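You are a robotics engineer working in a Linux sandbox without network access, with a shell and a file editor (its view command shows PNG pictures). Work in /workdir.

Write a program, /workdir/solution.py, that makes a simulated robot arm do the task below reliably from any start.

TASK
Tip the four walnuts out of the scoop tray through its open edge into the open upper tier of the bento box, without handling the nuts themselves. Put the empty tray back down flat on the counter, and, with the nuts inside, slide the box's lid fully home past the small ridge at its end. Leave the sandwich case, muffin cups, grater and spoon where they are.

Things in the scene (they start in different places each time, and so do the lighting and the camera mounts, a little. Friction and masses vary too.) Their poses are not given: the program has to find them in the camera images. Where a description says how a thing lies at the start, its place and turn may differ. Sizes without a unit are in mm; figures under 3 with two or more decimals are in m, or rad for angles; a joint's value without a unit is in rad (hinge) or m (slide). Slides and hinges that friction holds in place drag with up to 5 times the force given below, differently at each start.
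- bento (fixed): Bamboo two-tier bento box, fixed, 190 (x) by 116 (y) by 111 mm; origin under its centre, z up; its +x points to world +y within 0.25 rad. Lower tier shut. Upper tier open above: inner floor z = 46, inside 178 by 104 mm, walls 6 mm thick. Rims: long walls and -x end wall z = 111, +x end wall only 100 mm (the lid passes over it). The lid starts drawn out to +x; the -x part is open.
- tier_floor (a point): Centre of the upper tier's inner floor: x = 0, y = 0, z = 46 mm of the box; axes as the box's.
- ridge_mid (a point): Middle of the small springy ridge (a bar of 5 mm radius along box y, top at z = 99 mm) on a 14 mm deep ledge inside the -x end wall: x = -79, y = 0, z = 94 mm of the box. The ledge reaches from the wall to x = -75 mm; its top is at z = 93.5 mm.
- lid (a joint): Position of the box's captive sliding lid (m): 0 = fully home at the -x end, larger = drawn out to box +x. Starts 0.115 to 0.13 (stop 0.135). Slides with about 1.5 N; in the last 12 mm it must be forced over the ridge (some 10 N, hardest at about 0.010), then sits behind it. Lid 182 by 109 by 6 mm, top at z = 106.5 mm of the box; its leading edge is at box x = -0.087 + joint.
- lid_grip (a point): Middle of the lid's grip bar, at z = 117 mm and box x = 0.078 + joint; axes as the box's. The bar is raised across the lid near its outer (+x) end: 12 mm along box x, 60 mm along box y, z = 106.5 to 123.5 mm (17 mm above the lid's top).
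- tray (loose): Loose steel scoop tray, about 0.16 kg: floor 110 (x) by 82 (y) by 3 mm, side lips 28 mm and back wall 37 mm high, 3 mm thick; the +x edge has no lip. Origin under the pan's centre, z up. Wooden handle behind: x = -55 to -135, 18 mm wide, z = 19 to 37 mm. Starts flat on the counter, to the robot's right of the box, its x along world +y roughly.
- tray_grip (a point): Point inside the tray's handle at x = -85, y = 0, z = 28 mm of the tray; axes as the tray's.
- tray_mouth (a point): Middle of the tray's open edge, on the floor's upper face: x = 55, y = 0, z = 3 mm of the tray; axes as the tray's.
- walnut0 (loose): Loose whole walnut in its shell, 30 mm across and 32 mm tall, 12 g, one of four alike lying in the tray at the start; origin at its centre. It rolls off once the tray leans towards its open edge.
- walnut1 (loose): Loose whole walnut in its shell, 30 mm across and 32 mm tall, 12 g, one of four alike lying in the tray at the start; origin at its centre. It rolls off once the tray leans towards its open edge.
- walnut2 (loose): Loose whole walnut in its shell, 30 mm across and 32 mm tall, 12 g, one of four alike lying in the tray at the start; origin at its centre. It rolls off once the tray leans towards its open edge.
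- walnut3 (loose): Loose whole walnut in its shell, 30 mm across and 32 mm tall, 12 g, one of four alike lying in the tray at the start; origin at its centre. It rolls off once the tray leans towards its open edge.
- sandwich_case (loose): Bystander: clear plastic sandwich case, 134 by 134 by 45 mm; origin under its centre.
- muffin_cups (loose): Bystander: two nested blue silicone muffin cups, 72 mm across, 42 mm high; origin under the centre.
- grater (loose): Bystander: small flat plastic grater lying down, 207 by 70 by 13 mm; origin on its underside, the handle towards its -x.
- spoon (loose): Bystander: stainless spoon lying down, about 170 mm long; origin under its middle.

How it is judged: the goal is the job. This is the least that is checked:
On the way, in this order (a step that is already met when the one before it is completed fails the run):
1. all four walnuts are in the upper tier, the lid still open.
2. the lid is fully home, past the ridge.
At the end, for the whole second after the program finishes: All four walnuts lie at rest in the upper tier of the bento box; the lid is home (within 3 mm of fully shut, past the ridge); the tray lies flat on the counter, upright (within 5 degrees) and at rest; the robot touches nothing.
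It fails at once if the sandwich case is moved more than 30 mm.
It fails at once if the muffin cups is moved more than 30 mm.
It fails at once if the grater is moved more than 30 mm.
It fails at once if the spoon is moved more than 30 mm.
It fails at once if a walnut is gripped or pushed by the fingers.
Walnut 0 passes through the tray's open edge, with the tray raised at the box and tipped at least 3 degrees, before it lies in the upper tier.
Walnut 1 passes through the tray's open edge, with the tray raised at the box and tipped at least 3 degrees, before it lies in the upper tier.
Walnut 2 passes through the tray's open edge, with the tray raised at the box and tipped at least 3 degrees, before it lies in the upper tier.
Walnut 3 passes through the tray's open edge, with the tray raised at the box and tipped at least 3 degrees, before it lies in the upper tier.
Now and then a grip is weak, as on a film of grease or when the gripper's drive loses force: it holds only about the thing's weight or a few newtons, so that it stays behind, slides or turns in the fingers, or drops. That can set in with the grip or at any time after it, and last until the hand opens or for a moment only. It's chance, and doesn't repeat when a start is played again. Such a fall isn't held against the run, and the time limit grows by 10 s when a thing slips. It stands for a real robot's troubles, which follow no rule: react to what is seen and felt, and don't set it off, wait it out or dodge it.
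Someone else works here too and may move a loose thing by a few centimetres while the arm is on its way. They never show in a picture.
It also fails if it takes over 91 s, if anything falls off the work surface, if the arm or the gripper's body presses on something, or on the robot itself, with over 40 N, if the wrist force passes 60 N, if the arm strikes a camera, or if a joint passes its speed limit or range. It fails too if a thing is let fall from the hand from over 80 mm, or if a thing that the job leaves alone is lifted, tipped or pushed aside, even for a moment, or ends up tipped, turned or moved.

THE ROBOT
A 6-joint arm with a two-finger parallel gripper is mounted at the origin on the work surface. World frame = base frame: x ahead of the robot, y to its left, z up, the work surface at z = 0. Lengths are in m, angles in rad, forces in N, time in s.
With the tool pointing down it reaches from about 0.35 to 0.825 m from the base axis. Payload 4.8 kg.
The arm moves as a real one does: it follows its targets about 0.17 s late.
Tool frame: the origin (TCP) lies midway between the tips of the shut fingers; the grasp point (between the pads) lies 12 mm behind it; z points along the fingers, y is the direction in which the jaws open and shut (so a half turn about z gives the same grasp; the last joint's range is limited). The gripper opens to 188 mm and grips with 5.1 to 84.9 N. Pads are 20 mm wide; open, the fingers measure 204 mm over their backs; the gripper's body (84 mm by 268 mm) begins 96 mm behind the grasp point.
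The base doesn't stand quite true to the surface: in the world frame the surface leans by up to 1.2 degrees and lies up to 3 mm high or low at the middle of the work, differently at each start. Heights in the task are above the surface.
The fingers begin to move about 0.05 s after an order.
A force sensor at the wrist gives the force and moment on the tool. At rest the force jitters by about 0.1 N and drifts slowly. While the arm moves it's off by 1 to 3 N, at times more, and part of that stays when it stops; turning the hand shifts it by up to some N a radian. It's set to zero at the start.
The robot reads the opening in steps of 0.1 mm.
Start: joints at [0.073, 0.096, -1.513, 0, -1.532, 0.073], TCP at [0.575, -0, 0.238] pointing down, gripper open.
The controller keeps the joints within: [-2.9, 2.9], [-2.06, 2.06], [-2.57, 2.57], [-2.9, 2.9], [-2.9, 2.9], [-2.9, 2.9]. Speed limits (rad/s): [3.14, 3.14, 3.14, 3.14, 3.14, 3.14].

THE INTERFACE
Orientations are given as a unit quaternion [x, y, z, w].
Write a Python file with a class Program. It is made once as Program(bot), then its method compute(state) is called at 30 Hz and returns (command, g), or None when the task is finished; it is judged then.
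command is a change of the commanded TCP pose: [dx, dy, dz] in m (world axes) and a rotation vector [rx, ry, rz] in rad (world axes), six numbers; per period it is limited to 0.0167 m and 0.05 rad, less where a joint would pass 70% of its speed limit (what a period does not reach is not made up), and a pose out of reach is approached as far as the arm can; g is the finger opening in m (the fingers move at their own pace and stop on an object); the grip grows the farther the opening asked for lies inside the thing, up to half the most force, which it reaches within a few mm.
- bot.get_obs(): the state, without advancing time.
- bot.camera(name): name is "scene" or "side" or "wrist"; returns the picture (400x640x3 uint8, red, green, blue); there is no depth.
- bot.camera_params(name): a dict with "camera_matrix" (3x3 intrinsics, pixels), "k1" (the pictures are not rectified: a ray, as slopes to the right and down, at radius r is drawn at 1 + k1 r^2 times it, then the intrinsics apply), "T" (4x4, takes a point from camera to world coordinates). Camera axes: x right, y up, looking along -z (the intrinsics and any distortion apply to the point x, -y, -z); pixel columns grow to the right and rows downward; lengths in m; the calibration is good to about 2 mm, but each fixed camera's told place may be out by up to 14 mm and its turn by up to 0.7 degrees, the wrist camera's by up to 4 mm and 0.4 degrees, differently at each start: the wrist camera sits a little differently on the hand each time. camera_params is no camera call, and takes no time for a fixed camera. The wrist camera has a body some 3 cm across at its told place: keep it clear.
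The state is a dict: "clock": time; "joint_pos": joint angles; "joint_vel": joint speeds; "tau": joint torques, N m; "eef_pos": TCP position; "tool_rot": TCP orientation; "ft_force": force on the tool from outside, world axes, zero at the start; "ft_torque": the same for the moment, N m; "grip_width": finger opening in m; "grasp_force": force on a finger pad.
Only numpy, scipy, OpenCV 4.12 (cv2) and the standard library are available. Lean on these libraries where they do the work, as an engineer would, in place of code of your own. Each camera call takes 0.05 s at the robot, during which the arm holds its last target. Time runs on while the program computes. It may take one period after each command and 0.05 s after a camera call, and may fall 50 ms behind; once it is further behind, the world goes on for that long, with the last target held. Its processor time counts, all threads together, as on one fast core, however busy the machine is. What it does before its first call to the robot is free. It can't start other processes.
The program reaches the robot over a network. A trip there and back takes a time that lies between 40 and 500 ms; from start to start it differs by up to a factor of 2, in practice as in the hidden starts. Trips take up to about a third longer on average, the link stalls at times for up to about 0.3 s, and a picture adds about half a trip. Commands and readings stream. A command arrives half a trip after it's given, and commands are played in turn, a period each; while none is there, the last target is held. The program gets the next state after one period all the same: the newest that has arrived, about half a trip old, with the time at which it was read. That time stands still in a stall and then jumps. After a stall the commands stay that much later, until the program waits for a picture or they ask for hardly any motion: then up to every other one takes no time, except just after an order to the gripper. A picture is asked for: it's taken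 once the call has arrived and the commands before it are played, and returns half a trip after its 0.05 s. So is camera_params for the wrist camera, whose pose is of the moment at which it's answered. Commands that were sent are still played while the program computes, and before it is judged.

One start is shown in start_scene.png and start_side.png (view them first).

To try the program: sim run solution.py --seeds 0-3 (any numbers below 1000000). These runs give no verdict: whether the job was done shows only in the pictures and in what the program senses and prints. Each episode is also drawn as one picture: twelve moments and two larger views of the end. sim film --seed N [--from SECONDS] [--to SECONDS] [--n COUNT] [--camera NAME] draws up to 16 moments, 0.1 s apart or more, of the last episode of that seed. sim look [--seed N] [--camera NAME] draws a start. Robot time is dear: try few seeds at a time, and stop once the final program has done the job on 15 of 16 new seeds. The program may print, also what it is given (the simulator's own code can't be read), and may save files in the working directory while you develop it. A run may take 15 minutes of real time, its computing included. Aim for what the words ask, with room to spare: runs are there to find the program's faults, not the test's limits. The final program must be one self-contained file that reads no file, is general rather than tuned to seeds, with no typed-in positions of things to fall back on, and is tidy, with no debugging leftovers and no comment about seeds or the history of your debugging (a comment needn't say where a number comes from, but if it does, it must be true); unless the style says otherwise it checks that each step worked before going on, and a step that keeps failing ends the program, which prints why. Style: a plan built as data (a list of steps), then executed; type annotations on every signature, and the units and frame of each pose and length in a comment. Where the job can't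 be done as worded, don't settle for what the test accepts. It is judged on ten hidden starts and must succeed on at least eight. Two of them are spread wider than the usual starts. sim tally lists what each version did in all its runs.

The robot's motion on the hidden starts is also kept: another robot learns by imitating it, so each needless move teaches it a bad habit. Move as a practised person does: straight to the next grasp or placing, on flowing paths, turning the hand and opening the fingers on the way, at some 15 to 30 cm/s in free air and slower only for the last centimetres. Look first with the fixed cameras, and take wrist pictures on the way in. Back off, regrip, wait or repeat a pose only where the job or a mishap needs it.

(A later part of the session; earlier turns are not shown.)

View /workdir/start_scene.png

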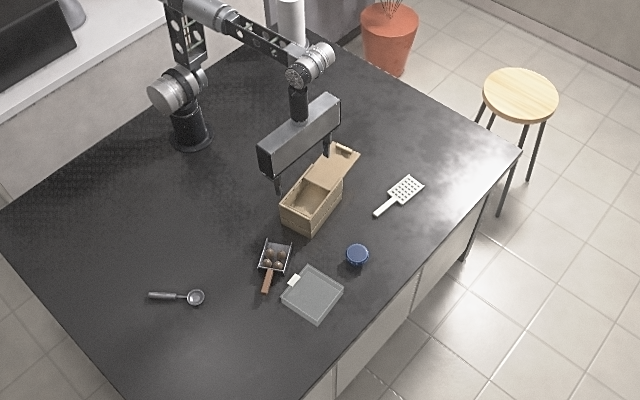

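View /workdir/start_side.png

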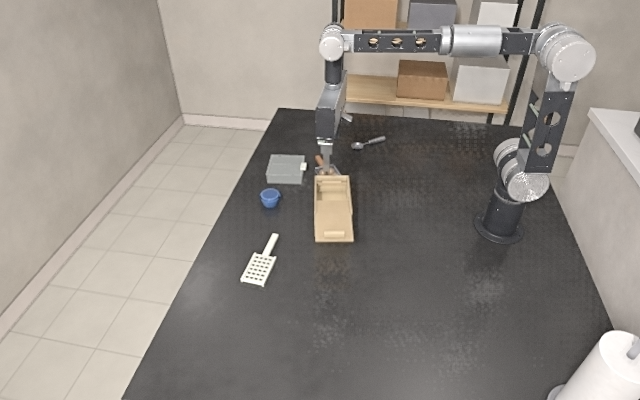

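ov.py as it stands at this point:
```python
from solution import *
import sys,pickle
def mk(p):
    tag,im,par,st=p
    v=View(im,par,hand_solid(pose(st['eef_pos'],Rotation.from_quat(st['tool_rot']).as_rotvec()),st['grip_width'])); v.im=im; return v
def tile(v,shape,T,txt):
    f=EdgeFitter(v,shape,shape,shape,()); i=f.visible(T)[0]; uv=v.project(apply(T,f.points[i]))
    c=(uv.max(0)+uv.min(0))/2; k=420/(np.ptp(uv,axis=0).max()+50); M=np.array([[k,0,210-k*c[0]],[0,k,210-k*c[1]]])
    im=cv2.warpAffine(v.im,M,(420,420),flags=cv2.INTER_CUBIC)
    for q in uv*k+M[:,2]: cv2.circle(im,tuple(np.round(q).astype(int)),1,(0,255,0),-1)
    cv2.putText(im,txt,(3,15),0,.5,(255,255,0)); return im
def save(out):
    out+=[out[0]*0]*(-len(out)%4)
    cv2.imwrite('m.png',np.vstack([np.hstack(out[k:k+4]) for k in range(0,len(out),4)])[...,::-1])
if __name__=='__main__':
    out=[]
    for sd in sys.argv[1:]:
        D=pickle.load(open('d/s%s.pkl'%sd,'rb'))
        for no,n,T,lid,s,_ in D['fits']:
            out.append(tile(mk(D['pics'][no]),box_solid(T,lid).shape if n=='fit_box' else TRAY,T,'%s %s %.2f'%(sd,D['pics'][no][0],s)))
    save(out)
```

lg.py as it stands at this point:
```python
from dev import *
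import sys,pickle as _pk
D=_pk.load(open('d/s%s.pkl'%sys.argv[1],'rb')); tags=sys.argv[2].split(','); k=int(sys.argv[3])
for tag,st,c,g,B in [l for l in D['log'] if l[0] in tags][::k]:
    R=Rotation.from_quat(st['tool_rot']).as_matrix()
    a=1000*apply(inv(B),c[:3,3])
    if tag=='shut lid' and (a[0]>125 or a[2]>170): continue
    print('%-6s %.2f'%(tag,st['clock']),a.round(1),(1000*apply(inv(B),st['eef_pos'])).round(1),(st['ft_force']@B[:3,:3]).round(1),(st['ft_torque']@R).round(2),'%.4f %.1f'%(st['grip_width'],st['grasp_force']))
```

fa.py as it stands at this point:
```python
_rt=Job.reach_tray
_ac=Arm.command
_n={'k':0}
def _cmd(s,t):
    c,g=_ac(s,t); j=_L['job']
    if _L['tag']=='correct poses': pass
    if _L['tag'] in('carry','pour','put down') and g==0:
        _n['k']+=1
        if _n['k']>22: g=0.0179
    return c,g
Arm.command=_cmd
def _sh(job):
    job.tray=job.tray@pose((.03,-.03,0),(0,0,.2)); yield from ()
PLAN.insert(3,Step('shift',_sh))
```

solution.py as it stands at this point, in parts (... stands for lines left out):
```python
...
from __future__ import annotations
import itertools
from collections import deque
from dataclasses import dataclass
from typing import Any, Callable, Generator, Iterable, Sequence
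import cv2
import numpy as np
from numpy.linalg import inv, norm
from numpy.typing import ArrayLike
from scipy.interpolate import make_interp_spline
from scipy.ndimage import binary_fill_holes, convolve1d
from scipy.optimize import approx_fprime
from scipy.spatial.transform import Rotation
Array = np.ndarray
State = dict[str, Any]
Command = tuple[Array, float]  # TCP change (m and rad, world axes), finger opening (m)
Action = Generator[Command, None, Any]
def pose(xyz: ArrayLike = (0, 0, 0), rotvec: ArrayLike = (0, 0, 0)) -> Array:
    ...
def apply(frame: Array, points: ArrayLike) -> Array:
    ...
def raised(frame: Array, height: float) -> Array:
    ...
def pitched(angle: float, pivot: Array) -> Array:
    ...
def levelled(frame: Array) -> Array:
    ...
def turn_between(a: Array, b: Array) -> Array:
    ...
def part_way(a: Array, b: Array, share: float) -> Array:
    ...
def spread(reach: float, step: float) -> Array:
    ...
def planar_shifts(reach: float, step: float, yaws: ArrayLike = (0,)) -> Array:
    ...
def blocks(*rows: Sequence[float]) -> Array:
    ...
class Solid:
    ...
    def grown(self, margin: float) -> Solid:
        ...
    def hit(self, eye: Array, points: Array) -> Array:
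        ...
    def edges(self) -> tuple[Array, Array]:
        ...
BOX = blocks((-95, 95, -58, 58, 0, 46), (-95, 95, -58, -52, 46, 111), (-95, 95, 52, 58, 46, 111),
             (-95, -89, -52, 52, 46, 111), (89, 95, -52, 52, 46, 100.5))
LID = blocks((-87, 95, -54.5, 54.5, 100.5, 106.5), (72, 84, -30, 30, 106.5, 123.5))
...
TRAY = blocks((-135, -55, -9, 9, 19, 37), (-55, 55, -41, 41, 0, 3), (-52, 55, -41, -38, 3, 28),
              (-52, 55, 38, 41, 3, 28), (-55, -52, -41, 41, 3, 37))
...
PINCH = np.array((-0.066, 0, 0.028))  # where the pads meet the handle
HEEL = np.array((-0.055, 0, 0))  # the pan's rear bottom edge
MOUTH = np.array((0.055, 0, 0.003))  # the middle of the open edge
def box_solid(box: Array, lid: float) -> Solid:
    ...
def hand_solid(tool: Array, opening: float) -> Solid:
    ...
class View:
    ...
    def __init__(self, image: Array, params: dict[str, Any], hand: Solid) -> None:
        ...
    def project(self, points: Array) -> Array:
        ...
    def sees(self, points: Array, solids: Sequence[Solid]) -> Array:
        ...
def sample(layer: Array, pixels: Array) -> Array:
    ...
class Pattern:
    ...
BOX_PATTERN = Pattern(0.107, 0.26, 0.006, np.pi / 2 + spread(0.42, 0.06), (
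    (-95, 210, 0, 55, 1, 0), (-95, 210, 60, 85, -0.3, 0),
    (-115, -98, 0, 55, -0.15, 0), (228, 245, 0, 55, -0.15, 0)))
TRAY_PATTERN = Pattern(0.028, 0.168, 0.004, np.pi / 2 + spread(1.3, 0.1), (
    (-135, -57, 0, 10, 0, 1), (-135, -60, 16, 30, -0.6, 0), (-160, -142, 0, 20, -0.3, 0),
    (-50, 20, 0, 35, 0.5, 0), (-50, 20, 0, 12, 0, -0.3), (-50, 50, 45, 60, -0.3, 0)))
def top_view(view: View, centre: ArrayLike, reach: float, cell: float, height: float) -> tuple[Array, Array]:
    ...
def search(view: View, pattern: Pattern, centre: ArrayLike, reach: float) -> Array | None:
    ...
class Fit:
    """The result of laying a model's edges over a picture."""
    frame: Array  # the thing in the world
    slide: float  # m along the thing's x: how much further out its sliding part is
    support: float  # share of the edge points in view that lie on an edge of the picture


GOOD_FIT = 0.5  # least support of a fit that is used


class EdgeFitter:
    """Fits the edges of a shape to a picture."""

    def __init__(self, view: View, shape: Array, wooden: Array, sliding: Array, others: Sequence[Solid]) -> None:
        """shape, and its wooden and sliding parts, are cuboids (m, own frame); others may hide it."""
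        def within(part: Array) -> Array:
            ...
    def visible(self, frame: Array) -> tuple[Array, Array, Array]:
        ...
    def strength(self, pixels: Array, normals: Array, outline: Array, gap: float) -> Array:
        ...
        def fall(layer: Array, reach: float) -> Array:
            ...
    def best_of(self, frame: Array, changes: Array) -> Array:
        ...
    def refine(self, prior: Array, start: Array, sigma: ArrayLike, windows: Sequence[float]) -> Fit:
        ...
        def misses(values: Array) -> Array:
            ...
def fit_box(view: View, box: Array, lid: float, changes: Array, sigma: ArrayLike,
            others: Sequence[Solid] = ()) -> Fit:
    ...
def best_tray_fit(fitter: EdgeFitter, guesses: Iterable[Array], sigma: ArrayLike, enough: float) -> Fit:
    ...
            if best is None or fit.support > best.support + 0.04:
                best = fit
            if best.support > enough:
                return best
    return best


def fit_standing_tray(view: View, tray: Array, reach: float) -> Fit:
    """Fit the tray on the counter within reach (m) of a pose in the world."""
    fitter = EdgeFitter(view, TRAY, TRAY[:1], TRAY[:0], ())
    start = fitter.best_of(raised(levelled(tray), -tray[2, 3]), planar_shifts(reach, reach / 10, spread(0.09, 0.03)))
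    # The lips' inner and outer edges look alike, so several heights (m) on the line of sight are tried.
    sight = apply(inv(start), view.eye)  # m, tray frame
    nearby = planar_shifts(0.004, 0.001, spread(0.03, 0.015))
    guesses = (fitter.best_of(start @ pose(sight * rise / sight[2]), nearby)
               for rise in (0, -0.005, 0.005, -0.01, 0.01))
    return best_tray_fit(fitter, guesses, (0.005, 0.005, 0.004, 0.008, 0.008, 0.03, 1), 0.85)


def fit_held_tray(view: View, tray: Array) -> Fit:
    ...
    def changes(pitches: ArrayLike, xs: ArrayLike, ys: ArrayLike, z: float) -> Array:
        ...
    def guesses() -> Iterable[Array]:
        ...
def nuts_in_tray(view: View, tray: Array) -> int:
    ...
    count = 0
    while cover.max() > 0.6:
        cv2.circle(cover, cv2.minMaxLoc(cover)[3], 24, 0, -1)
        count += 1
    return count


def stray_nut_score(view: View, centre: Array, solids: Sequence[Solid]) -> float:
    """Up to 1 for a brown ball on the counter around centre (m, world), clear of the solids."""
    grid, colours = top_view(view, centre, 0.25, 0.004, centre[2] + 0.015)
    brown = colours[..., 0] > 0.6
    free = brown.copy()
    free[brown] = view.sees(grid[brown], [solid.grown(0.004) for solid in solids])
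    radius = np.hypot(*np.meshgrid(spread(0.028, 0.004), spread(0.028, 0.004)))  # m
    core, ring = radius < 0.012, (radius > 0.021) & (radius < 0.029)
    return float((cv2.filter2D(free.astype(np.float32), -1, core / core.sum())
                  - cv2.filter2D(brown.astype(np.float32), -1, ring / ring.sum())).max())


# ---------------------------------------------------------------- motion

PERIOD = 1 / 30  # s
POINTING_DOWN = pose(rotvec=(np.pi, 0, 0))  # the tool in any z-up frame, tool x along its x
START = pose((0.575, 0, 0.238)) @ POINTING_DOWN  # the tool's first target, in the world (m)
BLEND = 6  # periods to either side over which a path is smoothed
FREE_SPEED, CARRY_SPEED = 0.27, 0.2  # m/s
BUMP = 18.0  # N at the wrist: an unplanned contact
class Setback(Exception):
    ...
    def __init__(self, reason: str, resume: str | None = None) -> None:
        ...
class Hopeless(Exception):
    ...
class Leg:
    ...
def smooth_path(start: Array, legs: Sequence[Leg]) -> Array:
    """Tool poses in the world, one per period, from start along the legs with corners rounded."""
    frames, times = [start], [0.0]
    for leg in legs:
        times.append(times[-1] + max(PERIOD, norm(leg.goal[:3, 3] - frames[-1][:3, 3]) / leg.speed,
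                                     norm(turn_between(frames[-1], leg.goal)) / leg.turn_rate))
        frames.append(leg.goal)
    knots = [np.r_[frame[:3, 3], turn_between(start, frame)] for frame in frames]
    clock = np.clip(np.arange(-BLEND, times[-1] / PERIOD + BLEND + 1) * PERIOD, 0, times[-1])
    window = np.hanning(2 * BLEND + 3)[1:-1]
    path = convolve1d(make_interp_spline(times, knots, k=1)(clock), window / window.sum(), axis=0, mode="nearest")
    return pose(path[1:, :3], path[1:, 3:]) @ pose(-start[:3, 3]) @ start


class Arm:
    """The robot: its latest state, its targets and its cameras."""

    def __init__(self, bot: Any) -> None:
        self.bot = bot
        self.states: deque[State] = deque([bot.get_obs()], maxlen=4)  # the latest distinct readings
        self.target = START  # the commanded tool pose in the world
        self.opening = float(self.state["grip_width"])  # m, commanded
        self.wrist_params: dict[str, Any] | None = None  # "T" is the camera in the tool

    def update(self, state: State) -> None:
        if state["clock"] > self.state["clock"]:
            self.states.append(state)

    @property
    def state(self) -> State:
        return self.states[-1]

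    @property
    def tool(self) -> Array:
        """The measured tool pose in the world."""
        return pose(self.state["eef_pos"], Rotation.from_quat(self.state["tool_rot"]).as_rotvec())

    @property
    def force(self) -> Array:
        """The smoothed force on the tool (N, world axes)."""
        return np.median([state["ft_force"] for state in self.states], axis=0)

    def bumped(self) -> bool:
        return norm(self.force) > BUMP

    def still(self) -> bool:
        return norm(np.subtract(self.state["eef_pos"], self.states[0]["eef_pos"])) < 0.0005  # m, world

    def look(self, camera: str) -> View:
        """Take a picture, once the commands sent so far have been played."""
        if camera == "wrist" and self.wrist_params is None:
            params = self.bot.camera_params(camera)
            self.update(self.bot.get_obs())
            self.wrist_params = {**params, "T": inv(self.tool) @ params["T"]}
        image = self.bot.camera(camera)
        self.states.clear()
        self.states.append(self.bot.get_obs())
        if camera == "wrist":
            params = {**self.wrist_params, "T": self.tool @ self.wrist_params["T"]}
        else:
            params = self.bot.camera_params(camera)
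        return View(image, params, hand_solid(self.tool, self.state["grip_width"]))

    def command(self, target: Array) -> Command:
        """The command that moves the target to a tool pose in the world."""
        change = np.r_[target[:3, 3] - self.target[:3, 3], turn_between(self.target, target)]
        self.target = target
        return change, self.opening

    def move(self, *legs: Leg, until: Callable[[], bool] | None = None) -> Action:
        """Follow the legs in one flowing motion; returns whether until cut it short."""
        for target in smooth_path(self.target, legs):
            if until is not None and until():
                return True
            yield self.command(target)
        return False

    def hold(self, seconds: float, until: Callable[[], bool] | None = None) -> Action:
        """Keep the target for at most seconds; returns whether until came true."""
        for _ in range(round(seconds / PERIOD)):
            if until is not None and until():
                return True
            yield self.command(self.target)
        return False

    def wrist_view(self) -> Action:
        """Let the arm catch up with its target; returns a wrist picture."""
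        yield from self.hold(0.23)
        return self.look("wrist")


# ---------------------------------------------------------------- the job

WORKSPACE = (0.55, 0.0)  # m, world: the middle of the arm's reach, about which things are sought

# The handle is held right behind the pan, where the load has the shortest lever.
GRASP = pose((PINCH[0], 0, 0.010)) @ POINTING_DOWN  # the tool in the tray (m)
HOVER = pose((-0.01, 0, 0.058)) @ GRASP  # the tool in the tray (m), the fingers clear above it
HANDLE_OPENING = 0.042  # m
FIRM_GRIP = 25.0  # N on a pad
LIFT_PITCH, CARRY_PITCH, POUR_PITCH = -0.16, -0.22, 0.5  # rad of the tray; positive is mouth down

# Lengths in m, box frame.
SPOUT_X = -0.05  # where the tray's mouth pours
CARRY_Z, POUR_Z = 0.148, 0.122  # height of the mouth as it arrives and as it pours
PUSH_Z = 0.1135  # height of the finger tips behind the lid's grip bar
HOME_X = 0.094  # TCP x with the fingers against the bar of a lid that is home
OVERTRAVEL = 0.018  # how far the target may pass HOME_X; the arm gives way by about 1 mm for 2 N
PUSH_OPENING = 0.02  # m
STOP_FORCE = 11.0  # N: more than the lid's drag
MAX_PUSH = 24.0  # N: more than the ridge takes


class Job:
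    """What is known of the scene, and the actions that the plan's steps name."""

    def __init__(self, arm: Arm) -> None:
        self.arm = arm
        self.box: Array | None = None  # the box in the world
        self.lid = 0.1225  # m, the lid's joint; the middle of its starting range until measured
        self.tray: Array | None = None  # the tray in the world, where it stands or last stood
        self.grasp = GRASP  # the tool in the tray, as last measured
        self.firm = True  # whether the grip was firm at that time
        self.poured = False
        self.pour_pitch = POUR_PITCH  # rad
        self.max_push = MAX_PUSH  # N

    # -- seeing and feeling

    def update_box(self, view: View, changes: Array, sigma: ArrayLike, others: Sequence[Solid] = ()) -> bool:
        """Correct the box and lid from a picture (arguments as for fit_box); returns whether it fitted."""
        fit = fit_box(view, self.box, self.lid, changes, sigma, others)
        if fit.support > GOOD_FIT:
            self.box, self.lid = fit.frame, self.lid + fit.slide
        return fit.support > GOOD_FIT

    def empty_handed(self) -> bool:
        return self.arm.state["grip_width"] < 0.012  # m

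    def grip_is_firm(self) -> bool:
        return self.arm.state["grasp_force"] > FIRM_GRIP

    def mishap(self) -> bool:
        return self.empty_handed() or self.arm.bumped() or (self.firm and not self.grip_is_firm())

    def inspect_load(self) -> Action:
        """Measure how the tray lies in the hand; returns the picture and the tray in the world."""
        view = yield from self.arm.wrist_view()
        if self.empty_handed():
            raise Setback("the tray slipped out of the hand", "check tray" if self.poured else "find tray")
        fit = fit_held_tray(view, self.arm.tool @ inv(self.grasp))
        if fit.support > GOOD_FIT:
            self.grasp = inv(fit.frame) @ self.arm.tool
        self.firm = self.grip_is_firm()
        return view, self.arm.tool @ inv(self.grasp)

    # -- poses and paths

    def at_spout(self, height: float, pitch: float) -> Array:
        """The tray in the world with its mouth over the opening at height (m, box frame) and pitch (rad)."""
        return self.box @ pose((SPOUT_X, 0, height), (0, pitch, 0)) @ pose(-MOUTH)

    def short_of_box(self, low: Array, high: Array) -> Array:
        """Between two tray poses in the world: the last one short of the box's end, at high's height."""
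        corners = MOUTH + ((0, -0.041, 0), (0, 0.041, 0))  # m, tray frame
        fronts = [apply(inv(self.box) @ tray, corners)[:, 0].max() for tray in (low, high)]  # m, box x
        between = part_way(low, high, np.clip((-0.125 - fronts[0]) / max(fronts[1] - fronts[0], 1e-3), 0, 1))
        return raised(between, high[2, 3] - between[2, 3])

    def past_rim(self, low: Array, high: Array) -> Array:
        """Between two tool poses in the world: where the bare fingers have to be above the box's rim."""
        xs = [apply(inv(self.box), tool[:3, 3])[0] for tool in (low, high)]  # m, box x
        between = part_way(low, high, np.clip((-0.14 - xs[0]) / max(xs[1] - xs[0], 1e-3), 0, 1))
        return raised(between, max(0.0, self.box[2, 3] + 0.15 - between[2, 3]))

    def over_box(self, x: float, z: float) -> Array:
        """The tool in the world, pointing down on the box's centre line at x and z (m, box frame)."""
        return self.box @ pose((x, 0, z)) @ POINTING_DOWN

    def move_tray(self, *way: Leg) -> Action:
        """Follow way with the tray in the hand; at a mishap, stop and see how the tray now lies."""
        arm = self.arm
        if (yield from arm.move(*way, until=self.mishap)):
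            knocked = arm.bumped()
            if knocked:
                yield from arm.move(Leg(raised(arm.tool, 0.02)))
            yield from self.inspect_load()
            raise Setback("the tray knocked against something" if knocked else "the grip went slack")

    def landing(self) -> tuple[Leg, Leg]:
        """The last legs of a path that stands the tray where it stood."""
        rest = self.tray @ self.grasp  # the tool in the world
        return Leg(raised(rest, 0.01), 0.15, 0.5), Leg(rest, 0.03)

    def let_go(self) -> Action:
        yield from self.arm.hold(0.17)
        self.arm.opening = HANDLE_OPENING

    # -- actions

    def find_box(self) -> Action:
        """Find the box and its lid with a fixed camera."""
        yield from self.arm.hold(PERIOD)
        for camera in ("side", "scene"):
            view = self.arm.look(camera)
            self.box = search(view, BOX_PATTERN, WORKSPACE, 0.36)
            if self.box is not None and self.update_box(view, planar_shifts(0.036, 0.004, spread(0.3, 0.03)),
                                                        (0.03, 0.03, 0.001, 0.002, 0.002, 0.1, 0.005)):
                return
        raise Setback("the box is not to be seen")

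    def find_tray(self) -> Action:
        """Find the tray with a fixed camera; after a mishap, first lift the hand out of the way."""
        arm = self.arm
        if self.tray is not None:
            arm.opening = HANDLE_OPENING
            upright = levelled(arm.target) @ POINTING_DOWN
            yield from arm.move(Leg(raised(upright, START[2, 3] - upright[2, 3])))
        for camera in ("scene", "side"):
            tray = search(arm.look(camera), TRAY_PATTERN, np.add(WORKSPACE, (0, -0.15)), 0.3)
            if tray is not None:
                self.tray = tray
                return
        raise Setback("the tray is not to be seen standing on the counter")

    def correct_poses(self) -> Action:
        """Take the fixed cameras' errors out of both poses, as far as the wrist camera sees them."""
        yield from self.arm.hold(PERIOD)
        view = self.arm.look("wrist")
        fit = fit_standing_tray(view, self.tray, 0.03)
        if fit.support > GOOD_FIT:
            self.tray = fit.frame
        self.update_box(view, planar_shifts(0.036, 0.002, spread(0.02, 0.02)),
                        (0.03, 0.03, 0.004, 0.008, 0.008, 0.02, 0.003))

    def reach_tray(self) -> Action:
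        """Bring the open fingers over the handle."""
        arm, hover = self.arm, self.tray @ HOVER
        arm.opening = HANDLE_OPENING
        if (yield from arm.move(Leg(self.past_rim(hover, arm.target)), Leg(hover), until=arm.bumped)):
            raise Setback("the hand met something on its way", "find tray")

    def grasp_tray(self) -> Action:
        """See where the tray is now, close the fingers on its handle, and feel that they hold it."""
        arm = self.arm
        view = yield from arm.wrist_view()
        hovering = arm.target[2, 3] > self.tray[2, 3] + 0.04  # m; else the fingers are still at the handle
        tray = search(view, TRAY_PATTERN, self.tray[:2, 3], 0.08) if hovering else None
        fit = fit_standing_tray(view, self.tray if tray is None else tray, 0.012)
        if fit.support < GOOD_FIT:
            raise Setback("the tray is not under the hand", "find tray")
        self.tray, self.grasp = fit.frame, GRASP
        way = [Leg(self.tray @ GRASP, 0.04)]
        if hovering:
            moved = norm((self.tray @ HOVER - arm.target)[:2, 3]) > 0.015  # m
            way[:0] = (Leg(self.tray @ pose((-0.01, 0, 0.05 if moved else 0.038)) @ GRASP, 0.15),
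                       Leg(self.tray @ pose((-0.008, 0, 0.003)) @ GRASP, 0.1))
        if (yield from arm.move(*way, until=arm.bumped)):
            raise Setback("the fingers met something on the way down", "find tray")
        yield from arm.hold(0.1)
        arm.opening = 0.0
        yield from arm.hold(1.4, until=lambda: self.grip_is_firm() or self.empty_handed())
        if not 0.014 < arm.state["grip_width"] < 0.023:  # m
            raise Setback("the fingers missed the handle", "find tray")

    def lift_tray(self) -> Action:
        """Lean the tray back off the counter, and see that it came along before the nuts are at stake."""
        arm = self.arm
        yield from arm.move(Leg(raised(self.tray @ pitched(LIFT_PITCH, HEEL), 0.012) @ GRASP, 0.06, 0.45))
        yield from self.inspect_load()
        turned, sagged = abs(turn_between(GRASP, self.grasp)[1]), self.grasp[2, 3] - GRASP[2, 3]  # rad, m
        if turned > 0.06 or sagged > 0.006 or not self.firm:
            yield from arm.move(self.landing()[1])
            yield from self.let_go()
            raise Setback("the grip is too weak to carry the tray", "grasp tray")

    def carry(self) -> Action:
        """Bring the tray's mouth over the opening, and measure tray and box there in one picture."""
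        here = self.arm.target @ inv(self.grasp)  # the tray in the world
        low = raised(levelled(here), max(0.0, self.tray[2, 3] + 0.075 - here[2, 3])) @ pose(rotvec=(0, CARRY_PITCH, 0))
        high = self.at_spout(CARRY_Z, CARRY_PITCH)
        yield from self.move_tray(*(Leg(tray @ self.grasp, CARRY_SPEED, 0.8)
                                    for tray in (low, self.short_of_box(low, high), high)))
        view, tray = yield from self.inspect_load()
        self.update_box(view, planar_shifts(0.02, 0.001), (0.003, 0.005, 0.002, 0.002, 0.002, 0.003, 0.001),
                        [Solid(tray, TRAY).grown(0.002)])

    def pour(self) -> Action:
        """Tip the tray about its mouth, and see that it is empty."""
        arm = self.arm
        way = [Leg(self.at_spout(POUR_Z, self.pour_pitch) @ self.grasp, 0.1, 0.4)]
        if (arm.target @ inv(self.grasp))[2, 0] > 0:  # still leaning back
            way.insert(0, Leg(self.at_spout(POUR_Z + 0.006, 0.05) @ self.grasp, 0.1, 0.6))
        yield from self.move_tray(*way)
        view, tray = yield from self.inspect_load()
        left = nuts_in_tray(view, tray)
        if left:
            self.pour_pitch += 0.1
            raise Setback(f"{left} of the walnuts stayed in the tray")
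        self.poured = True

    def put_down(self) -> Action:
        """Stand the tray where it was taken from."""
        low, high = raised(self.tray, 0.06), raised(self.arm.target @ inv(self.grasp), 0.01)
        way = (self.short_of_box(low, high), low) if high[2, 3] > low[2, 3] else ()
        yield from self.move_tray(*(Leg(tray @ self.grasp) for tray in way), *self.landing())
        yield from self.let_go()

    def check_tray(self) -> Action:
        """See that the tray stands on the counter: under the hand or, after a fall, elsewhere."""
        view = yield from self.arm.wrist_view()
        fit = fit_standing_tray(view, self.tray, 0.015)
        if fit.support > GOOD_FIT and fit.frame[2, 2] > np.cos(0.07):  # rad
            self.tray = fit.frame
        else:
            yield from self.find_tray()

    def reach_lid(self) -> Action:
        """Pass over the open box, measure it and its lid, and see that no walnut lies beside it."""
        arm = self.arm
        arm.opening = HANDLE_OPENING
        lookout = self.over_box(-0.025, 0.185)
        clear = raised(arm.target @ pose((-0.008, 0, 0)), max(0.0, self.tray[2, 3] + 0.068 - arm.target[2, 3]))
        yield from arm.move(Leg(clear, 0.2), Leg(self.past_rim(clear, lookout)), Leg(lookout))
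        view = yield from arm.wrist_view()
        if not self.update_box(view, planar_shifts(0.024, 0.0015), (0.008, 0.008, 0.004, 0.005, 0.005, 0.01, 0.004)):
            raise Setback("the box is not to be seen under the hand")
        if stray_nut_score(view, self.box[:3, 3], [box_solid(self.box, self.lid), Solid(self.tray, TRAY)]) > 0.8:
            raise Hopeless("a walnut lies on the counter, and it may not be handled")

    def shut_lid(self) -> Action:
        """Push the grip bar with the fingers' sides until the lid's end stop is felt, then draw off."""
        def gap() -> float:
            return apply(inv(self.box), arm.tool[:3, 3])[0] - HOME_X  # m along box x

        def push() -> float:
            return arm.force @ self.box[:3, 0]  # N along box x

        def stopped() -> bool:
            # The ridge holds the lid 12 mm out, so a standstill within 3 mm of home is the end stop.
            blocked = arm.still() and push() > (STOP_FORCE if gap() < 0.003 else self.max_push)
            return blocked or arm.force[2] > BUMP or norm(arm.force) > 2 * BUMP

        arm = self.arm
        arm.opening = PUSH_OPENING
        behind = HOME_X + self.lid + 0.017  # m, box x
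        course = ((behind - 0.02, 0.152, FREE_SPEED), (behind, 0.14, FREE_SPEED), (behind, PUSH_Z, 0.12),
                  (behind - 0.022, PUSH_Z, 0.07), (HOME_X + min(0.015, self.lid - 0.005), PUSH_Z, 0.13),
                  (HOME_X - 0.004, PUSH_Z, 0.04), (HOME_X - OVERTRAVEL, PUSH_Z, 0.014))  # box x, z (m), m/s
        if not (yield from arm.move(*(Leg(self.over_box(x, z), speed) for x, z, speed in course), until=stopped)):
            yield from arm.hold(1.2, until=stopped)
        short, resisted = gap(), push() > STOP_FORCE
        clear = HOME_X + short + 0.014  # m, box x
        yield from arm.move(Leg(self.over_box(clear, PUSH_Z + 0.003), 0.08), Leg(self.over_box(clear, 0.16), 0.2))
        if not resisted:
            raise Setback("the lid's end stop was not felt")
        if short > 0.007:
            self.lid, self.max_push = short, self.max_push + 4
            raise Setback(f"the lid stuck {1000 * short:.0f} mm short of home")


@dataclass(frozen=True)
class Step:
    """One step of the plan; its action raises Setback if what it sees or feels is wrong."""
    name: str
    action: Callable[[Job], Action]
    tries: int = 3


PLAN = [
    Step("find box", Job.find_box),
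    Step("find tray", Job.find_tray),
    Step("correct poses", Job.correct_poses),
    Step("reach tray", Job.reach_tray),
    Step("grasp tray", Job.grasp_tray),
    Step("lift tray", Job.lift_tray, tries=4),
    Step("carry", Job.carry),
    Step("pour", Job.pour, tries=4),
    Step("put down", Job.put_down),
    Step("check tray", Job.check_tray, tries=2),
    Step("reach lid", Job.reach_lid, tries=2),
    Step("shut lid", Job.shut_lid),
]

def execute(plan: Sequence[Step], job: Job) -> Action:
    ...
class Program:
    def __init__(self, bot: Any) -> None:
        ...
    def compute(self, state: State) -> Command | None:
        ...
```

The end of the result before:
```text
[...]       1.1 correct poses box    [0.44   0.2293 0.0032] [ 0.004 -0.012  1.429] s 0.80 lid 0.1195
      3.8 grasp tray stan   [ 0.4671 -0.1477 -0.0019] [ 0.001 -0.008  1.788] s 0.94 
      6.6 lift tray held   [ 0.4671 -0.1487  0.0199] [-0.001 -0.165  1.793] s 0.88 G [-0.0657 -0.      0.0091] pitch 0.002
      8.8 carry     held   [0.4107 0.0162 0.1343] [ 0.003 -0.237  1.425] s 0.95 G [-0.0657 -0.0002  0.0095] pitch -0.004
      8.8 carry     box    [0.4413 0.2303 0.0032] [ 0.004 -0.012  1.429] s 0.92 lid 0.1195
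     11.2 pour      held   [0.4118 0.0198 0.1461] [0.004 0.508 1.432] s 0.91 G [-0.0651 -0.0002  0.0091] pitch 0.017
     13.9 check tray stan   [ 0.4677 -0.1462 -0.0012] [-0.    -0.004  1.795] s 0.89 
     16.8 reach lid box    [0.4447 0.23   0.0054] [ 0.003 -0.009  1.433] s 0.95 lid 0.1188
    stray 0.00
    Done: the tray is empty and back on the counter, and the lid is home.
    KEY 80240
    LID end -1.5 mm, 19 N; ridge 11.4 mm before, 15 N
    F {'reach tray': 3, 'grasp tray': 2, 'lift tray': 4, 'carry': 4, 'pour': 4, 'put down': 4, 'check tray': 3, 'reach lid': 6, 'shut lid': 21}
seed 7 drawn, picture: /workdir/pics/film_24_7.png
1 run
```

```bash
cd /workdir; python3 - <<'E'
from ov import *
P=lambda s:pickle.load(open('d/s%d.pkl'%s,'rb'))['pics']
a,b,c=P(103),P(104),P(107)
I=[a[3],b[7],b[8],b[9],c[6],c[8]]
cv2.imwrite('m.png',np.vstack([np.hstack([i[1] for i in I[k:k+2]]) for k in (0,2,4)])[...,::-1])
E
```

View /workdir/m.png

View /workdir/pics/film_24_7.png

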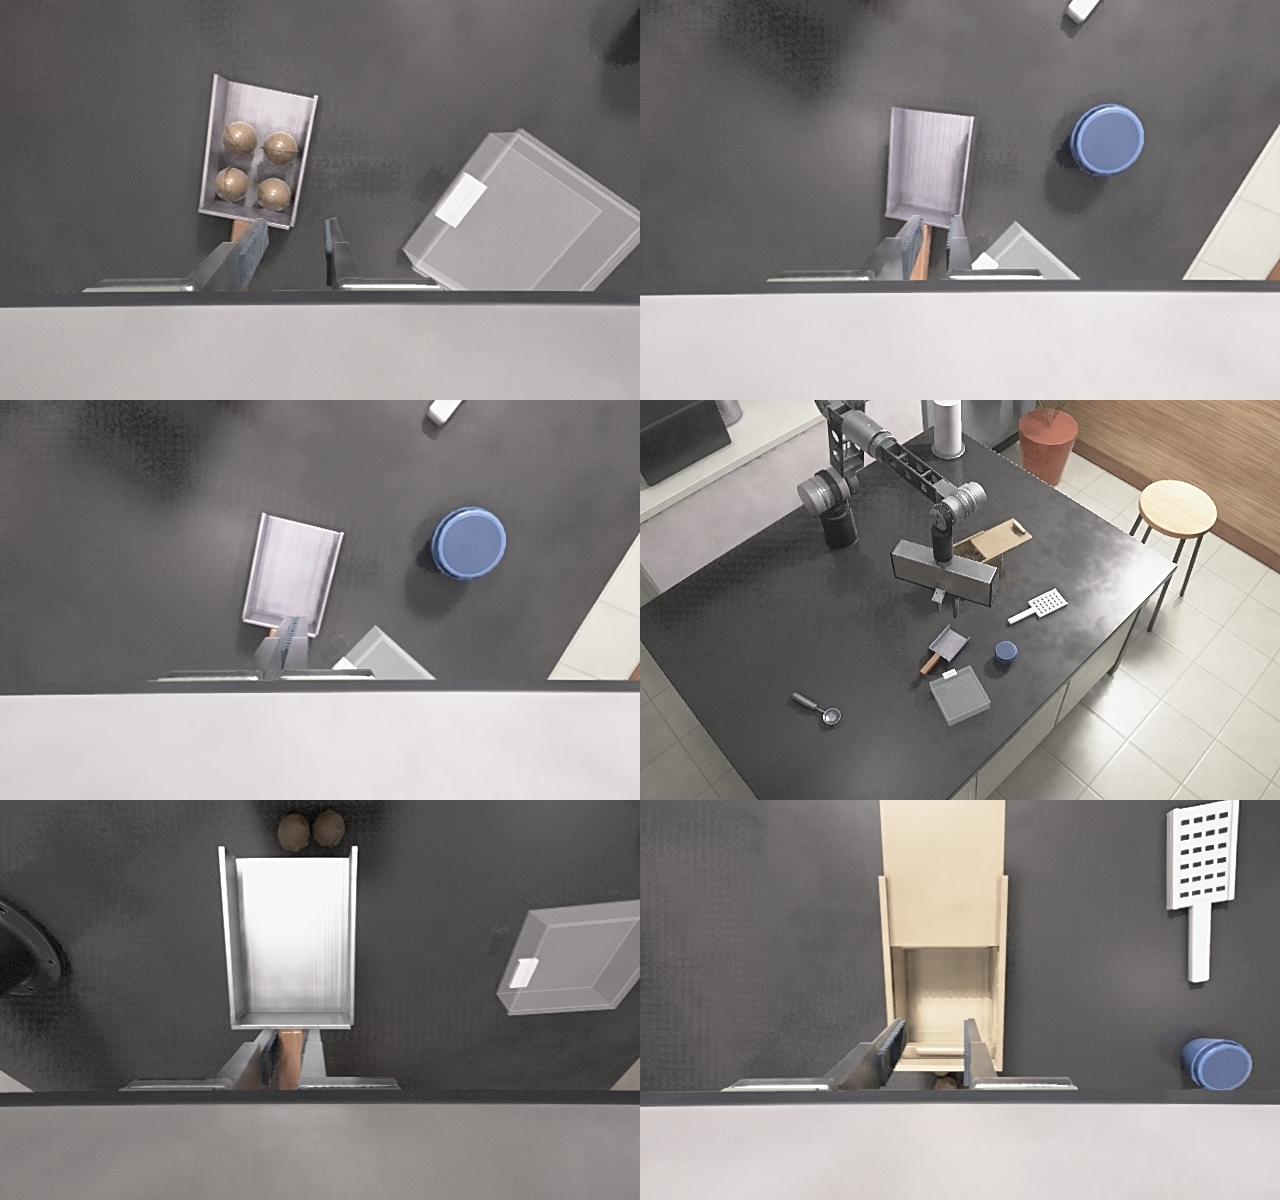

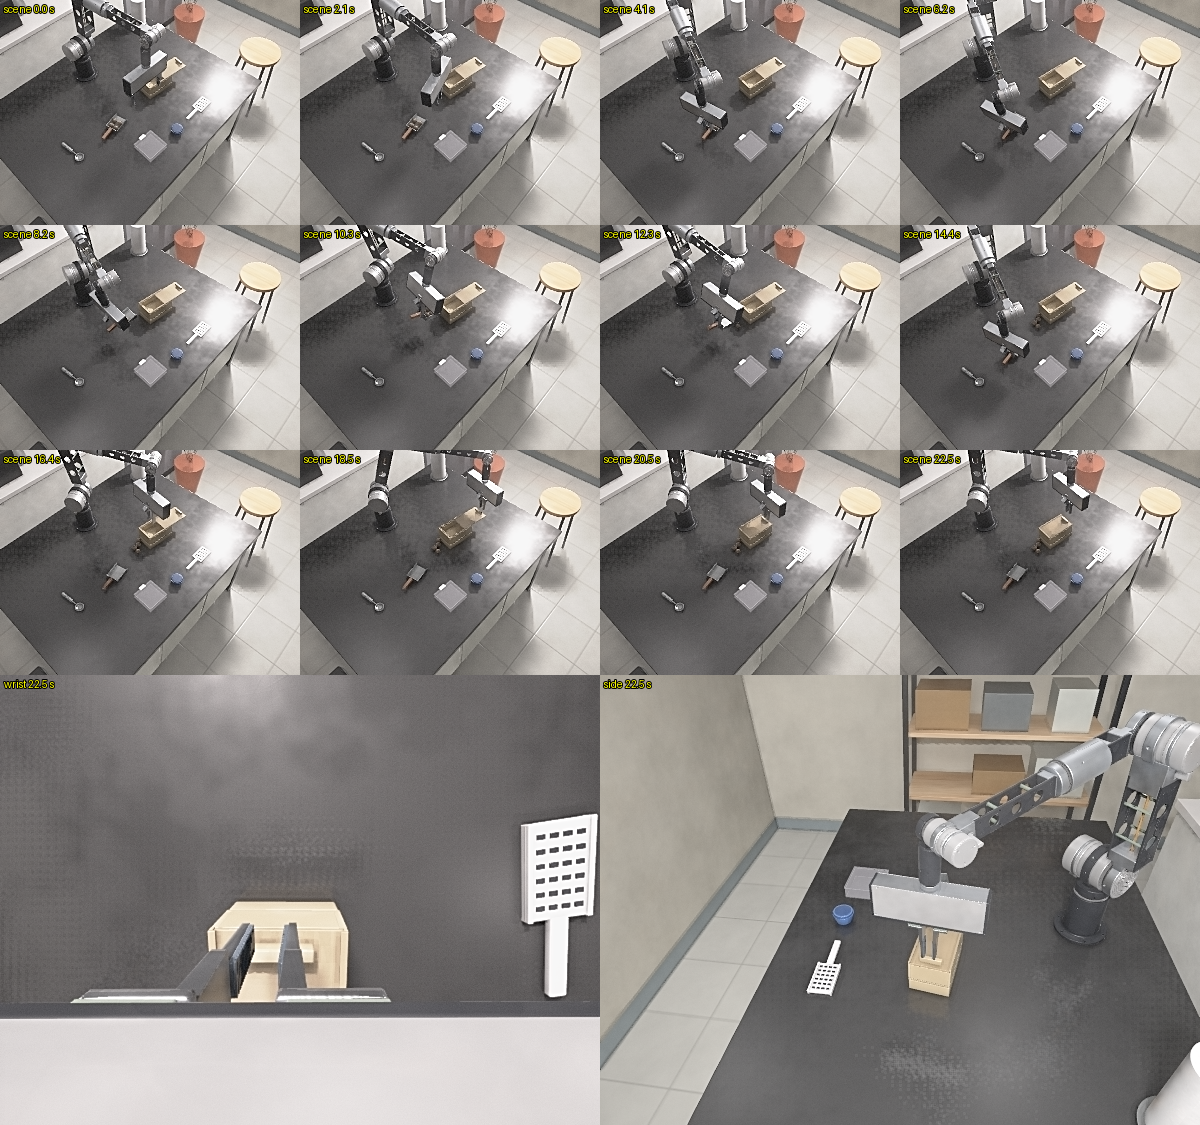

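```bash
cd /workdir; python3 - <<'E'
s=open('solution.py').read()
def rep(a,b):
    global s
    assert s.count(a)==1,a
    s=s.replace(a,b)
rep('''tray: Array, reach: float) -> Fit:
    """Fit the tray on the counter within reach (m) of a pose in the world."""''','''tray: Array, reach: float, turn: float = 0.09) -> Fit:
    """Fit the tray on the counter within reach (m) and turn (rad) of a pose in the world."""''')
rep('''    start = fitter.best_of(raised(levelled(tray), -tray[2, 3]), planar_shifts(reach, reach / 10, spread(0.09, 0.03)))
''','''    changes = planar_shifts(reach, min(reach / 10, 0.003), spread(turn, max(turn / 7, 0.03)))
    start = fitter.best_of(raised(levelled(tray), -tray[2, 3]), changes)
''')
rep('''        if fit.support < GOOD_FIT:
            raise Setback("the tray is not under the hand", "find tray")
''','''        if fit.support < CLEAR_FIT:  # a finger can hide the handle of a tray that has been moved
            wider = fit_standing_tray(view, self.tray, 0.06, 0.35)
            fit = wider if wider.support > fit.support else fit
        if fit.support < GOOD_FIT:
            raise Setback("the tray is not under the hand", "find tray")
''')
rep('''        way = [Leg(self.tray @ GRASP, 0.04)]
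        if hovering:
            moved = norm((self.tray @ HOVER - arm.target)[:2, 3]) > 0.015  # m
''','''        moved = hovering and norm((self.tray @ HOVER - arm.target)[:2, 3]) > 0.015  # m
        if moved and fit.support < CLEAR_FIT:
            yield from arm.move(Leg(self.tray @ HOVER, 0.15))
            raise Setback("the tray has been moved and is not clearly seen")
        way = [Leg(self.tray @ GRASP, 0.04)]
        if hovering:
''')
rep('''GOOD_FIT = 0.5  # least support of a fit that is used
''','''GOOD_FIT = 0.5  # least support of a fit that is used
CLEAR_FIT = 0.75  # support of a fit that needs no second opinion
''')
a=s.index('def stray_nut_score'); b=s.index('# ---------------------------------------------------------------- motion')
s=s[:a]+'''def stray_nut_score(view: View, centre: Array, solids: Sequence[Solid]) -> float:
    """Up to 1 for a small brown patch, none of the solids, on the counter around centre (m, world)."""
    grid, colours = top_view(view, centre, 0.3, 0.004, centre[2] + 0.015)
    brown = colours[..., 0] > 0.6
    brown[brown] = view.sees(grid[brown], solids)
    radius = np.hypot(*np.meshgrid(spread(0.048, 0.004), spread(0.048, 0.004)))  # m
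    core, ring = radius < 0.011, (radius > 0.03) & (radius < 0.049)
    return float(cv2.filter2D(brown.astype(np.float32), -1, core / core.sum() - ring / ring.sum()).max())


'''+s[b:]
a=s.index('        if stray_nut_score(view'); b=s.index('\n    def shut_lid')
s=s[:a]+s[b:]
rep('Pass over the open box, measure it and its lid, and see that no walnut lies beside it.','Pass over the open box on the way to the grip bar, and measure the box and its lid.')
rep('''mm short of home")
''','''mm short of home")

    def check_counter(self) -> Action:
        """See that no walnut has bounced out; those in the box are hidden by the lid."""
        yield from self.arm.hold(PERIOD)
        self.expect_no_spill(self.tray)
''')
rep('''    # -- poses and paths
''','''    def expect_no_spill(self, tray: Array) -> None:
        """Give up if the scene camera shows a walnut outside the box and the tray (pose in the world)."""
        view = self.arm.look("scene")
        box = fit_box(view, self.box, self.lid, planar_shifts(0.036, 0.003),
                      (0.03, 0.03, 0.001, 0.002, 0.002, 0.01, 0.001)).frame
        tray = pose((box - self.box)[:3, 3]) @ tray  # where this camera shows it
        solids = [box_solid(box, self.lid).grown(0.008), Solid(tray, TRAY).grown(0.012)]
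        if stray_nut_score(view, (box + tray)[:3, 3] / 2, solids) > 0.7:
            raise Hopeless("a walnut lies on the counter, and it may not be handled")

    # -- poses and paths
''')
rep('''        view, tray = yield from self.inspect_load()
        self.update_box(''','''        view, tray = yield from self.inspect_load()
        if nuts_in_tray(view, tray) < NUTS:
            self.expect_no_spill(tray)
        self.update_box(''')
rep('WORKSPACE = (','NUTS = 4\nWORKSPACE = (')
rep('''{1000 * short:.0f} mm short of home")
''','''{1000 * short:.0f} mm short of home")
        self.lid = 0.0
''')
rep('''Job.shut_lid),
''','''Job.shut_lid),
    Step("check counter", Job.check_counter),
''')
rep('''        view = yield from self.arm.wrist_view()
        if self.empty_handed():
''','''        view = None if self.empty_handed() else (yield from self.arm.wrist_view())
        if self.empty_handed():
''')
open('solution.py','w').write(s)
s=open('fa.py').read()
s=s.replace("    job.tray=job.tray@pose((.03,-.03,0),(0,0,.2)); yield from ()","    if 's' not in _n: job.tray=job.tray@pose((.03,-.03,0),(0,0,.2))\n    _n['s']=1; yield from ()")
open('fa.py','w').write(s)
E
cat >> devtail.py <<'E'
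_nt=nuts_in_tray
def nuts_in_tray(*a):
    r=_nt(*a); print('nuts',r); return r
E
python3 -m pyflakes solution.py
for p in "fa 3" "fc 7"; do set -- $p; cat solution.py devtail.py $1.py > inj.py; sim run inj.py --seeds $2 | tee last.txt;  mv d/r_*.pkl d/s10$2.pkl; done; python3 lg.py 103 "carry,pour,put down" 8
```

```text
seed 3: ran (26.8 s, 1.47 s of it while the program computed)
  peaks (forces smoothed over 0.04 s; joint_speed as a share of its limit): {'wrist_N': 24.21, 'joint_speed': 0.43}
  printed:
      0.2 find box  box    [0.4363 0.1984 0.001 ] [-0.001  0.     1.565] s 0.69 lid 0.1229
      1.2 correct poses stan   [ 0.5084 -0.2127 -0.0059] [-0.004 -0.005  1.77 ] s 0.79 
      1.2 correct poses box    [ 0.433   0.2024 -0.0005] [-0.002 -0.008  1.584] s 0.86 lid 0.1229
      4.3 grasp tray stan   [ 0.5215 -0.1642 -0.0002] [0.001 0.    1.852] s 0.12 
      4.3 grasp tray stan   [ 0.5073 -0.2101 -0.0038] [ 0.015 -0.004  1.781] s 0.96 
      8.1 lift tray held   [ 0.5081 -0.2105  0.0179] [ 0.011 -0.154  1.788] s 0.92 G [-0.0662  0.0011  0.0088] pitch 0.010
      9.7 carry     held   [ 0.4827 -0.1021  0.0989] [-0.    -0.191  1.707] s 0.92 G [-0.0659  0.0011  0.0084] pitch 0.041
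    carry: the grip went slack
     11.7 carry     held   [0.4336 0.0966 0.1317] [-0.001 -0.224  1.586] s 0.90 G [-0.0658  0.0011  0.0084] pitch 0.041
    nuts 4
     11.7 carry     box    [ 0.434   0.2018 -0.004 ] [-0.003 -0.007  1.586] s 0.97 lid 0.1229
     14.2 pour      held   [0.4346 0.1012 0.1409] [-0.004  0.514  1.586] s 0.88 G [-0.0654  0.0011  0.0078] pitch 0.062
    nuts 0
     17.3 check tray stan   [ 0.5086 -0.2087 -0.0029] [-0.003  0.001  1.789] s 0.89 
     20.4 reach lid box    [ 0.4352  0.2046 -0.0021] [-0.003 -0.005  1.582] s 0.98 lid 0.1163
     25.4 check counter box    [ 0.4404  0.1944 -0.0027] [-0.002 -0.005  1.583] s 0.70 lid -0.0018
    stray 0.46
    Done: the tray is empty and back on the counter, and the lid is home.
    KEY 08900
    WEAK ('carry', 9.2) ('put down', 16.8)
    LID end -1.9 mm, 21 N; ridge 10.9 mm before, 18 N
    F {'reach tray': 4, 'grasp tray': 4, 'lift tray': 5, 'carry': 6, 'pour': 6, 'put down': 7, 'check tray': 2, 'reach lid': 5, 'shut lid': 25, 'check counter': 2}
seed 3 drawn, picture: /workdir/pics/film_25_3.png
1 run
seed 7: ran (22.69 s, 0.65 s of it while the program computed)
  peaks (forces smoothed over 0.04 s; joint_speed as a share of its limit): {'wrist_N': 20.46, 'joint_speed': 0.46}
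  printed:
      0.2 find box  box    [0.4497 0.2325 0.0008] [-0.002 -0.001  1.423] s 0.69 lid 0.1195
      1.1 correct poses stan   [ 0.4679 -0.1521 -0.003 ] [ 0.    -0.003  1.774] s 0.87 
      1.1 correct poses box    [0.4399 0.2295 0.0025] [ 0.003 -0.013  1.429] s 0.81 lid 0.1195
      3.7 grasp tray stan   [ 0.4671 -0.1475 -0.002 ] [ 0.    -0.007  1.789] s 0.94 
      6.6 lift tray held   [ 0.467  -0.1485  0.0199] [-0.001 -0.165  1.794] s 0.89 G [-0.0657 -0.0001  0.009 ] pitch 0.002
      8.7 carry     held   [0.4103 0.0162 0.1335] [ 0.002 -0.235  1.426] s 0.93 G [-0.0657 -0.0001  0.0091] pitch -0.000
    nuts 4
      8.7 carry     box    [0.4414 0.2304 0.0025] [ 0.002 -0.013  1.429] s 0.88 lid 0.1195
     11.2 pour      held   [0.4116 0.0197 0.1453] [0.002 0.505 1.43 ] s 0.94 G [-0.0651 -0.0001  0.0088] pitch 0.019
    nuts 0
     13.9 check tray stan   [ 0.4676 -0.1459 -0.0011] [ 0.    -0.003  1.796] s 0.90 
     16.7 reach lid box    [0.4449 0.2302 0.0054] [ 0.002 -0.011  1.433] s 0.94 lid 0.1187
     21.3 check counter box    [0.4326 0.2469 0.0057] [ 0.003 -0.012  1.424] s 0.67 lid 0.0004
    stray 1.00
    Stopped at 'check counter': a walnut lies on the counter, and it may not be handled.
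    KEY 80240
    LID end -1.5 mm, 19 N; ridge 11.5 mm before, 16 N
    F {'reach tray': 3, 'grasp tray': 4, 'lift tray': 4, 'carry': 4, 'pour': 4, 'put down': 5, 'check tray': 3, 'reach lid': 8, 'shut lid': 21, 'check counter': 1}
seed 7 drawn, picture: /workdir/pics/film_26_7.png
1 run
carry  7.84 [-479.4  -82.3   20.1] [-479.6  -82.3   19.8] [-0.9  0.7 -4.1] [ 0.01 -0.39  0.02] 0.0178 42.2
carry  8.38 [-478.9  -82.3   40.8] [-478.9  -82.5   20.6] [-0.4  0.5 -4.1] [ 0.   -0.38  0.01] 0.0178 42.2
carry  8.65 [-455.7  -76.1   74.6] [-478.4  -81.3   31. ] [ 0.5  0.1 -4.3] [-0.   -0.44  0.03] 0.0178 42.2
carry  8.92 [-406.2  -62.7   87.6] [-470.1  -77.4   66.7] [-1.9 -1.1 -3.6] [-0.09 -0.6   0.02] 0.0178 42.2
carry  9.18 [-368.6  -52.6   97.1] [-426.8  -67.4   85.3] [-0.9 -0.  -2.5] [ 0.07 -0.46 -0.01] 0.0181 8.0
carry  9.72 [-368.4  -52.5   97. ] [-369.7  -52.7   97.7] [-0.3  0.5 -4. ] [ 0.03 -0.49  0.03] 0.0181 7.5
carry  9.98 [-343.7  -45.9  101.8] [-368.8  -52.6   97.5] [-0.7  0.5 -4.2] [ 0.04 -0.52  0.02] 0.0181 7.5
carry  10.26 [-294.1  -32.6  114.9] [-357.4  -48.    99.7] [-1.7 -0.3 -3.9] [-0.02 -0.59  0.03] 0.0181 7.6
carry  10.52 [-243.9  -19.1  126.1] [-310.8  -37.4  111.6] [ 0.3  1.1 -3.9] [ 0.03 -0.56  0.01] 0.0181 7.6
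carry  10.78 [-193.1   -5.3  127.1] [-259.8  -24.   124.2] [ 0.4  1.3 -4.6] [ 0.01 -0.58  0.02] 0.0181 7.5
carry  11.06 [-169.3    1.1  126.9] [-207.3   -8.5  128.5] [ 0.7  1.1 -3. ] [ 0.04 -0.54  0.01] 0.0181 7.5
carry  11.32 [-169.1    1.1  126.9] [-171.7    0.9  128.3] [ 0.7  1.1 -4.5] [ 0.07 -0.49  0.02] 0.0181 7.5
pour   11.92 [-168.8    2.2  131.4] [-169.5    2.4  130.7] [-0.1  0.4 -4.2] [ 0.04 -0.58  0.02] 0.0181 7.5
pour   12.18 [-169.8    1.5  136.4] [-170.1    2.2  131.2] [-0.3  0.8 -4.1] [ 0.03 -0.51  0.01] 0.0181 7.5
pour   12.45 [-168.6    1.1  144.1] [-168.5    2.3  134.9] [-0.5  0.  -4.5] [ 0.03 -0.37 -0.01] 0.0181 7.5
pour   12.72 [-164.7    1.1  154.8] [-167.5    1.9  140.3] [ 0.7  0.5 -4.2] [ 0.05 -0.1  -0.01] 0.0181 7.5
pour   12.97 [-160.6    1.1  165.5] [-164.6    3.7  149.6] [ 0.3 -0.  -4.4] [ 0.04  0.1  -0.01] 0.0181 7.4
pour   13.25 [-156.6    1.1  176.2] [-160.6    3.9  160.3] [-0.7  1.1 -4.4] [ 0.03  0.31 -0.02] 0.0181 7.3
pour   13.52 [-153.6    1.1  184.2] [-156.8    4.1  170.7] [-0.6  0.4 -4.9] [ 0.02  0.47 -0.02] 0.0181 7.4
pour   13.78 [-153.4    1.1  184.7] [-154.1    2.6  181. ] [-0.5  0.6 -2.5] [ 0.02  0.66 -0.03] 0.0180 4.2
put down 14.32 [-156.1    0.5  184.8] [-152.5    1.3  185. ] [ 0.1  0.5 -3.8] [ 0.03  0.69 -0.03] 0.0180 5.1
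put down 14.59 [-205.8  -11.7  186.5] [-153.2    1.2  185.1] [ 0.1  0.7 -3.7] [ 0.03  0.74 -0.02] 0.0180 5.0
put down 14.86 [-271.8  -28.   170.1] [-188.8   -9.9  188. ] [-0.5  1.6 -3.1] [ 0.02  0.69 -0.02] 0.0180 5.1
put down 15.12 [-335.   -43.8  139.6] [-252.3  -25.2  179.6] [ 0.4  0.5 -2.6] [ 0.1   0.46 -0.02] 0.0180 5.1
put down 15.39 [-398.3  -59.6  109. ] [-315.6  -38.3  150.1] [ 1.3 -0.8 -4.1] [-0.01  0.28 -0.01] 0.0180 5.2
put down 15.66 [-458.9  -74.8   78. ] [-378.6  -53.9  119.6] [ 0.4 -1.3 -2.8] [-0.02  0.09 -0.01] 0.0180 5.3
put down 15.93 [-477.   -79.2   40.8] [-441.2  -69.9   88.9] [-1.7 -0.2 -3.9] [-0.06 -0.12  0.01] 0.0180 5.3
put down 16.19 [-477.2  -79.1   17.1] [-477.6  -75.4   53.2] [-0.9 -0.3 -3.9] [-0.1  -0.12  0.01] 0.0180 5.2
put down 16.46 [-477.3  -79.1   11.3] [-478.5  -80.    24.7] [-0.5  1.  -4.1] [ 0.04 -0.17  0.01] 0.0180 5.3
put down 16.73 [-477.3  -79.1   11. ] [-475.5  -80.6   13.8] [-0.7  1.3 -0.9] [ 0.04 -0.14  0.  ] 0.0180 6.2
```

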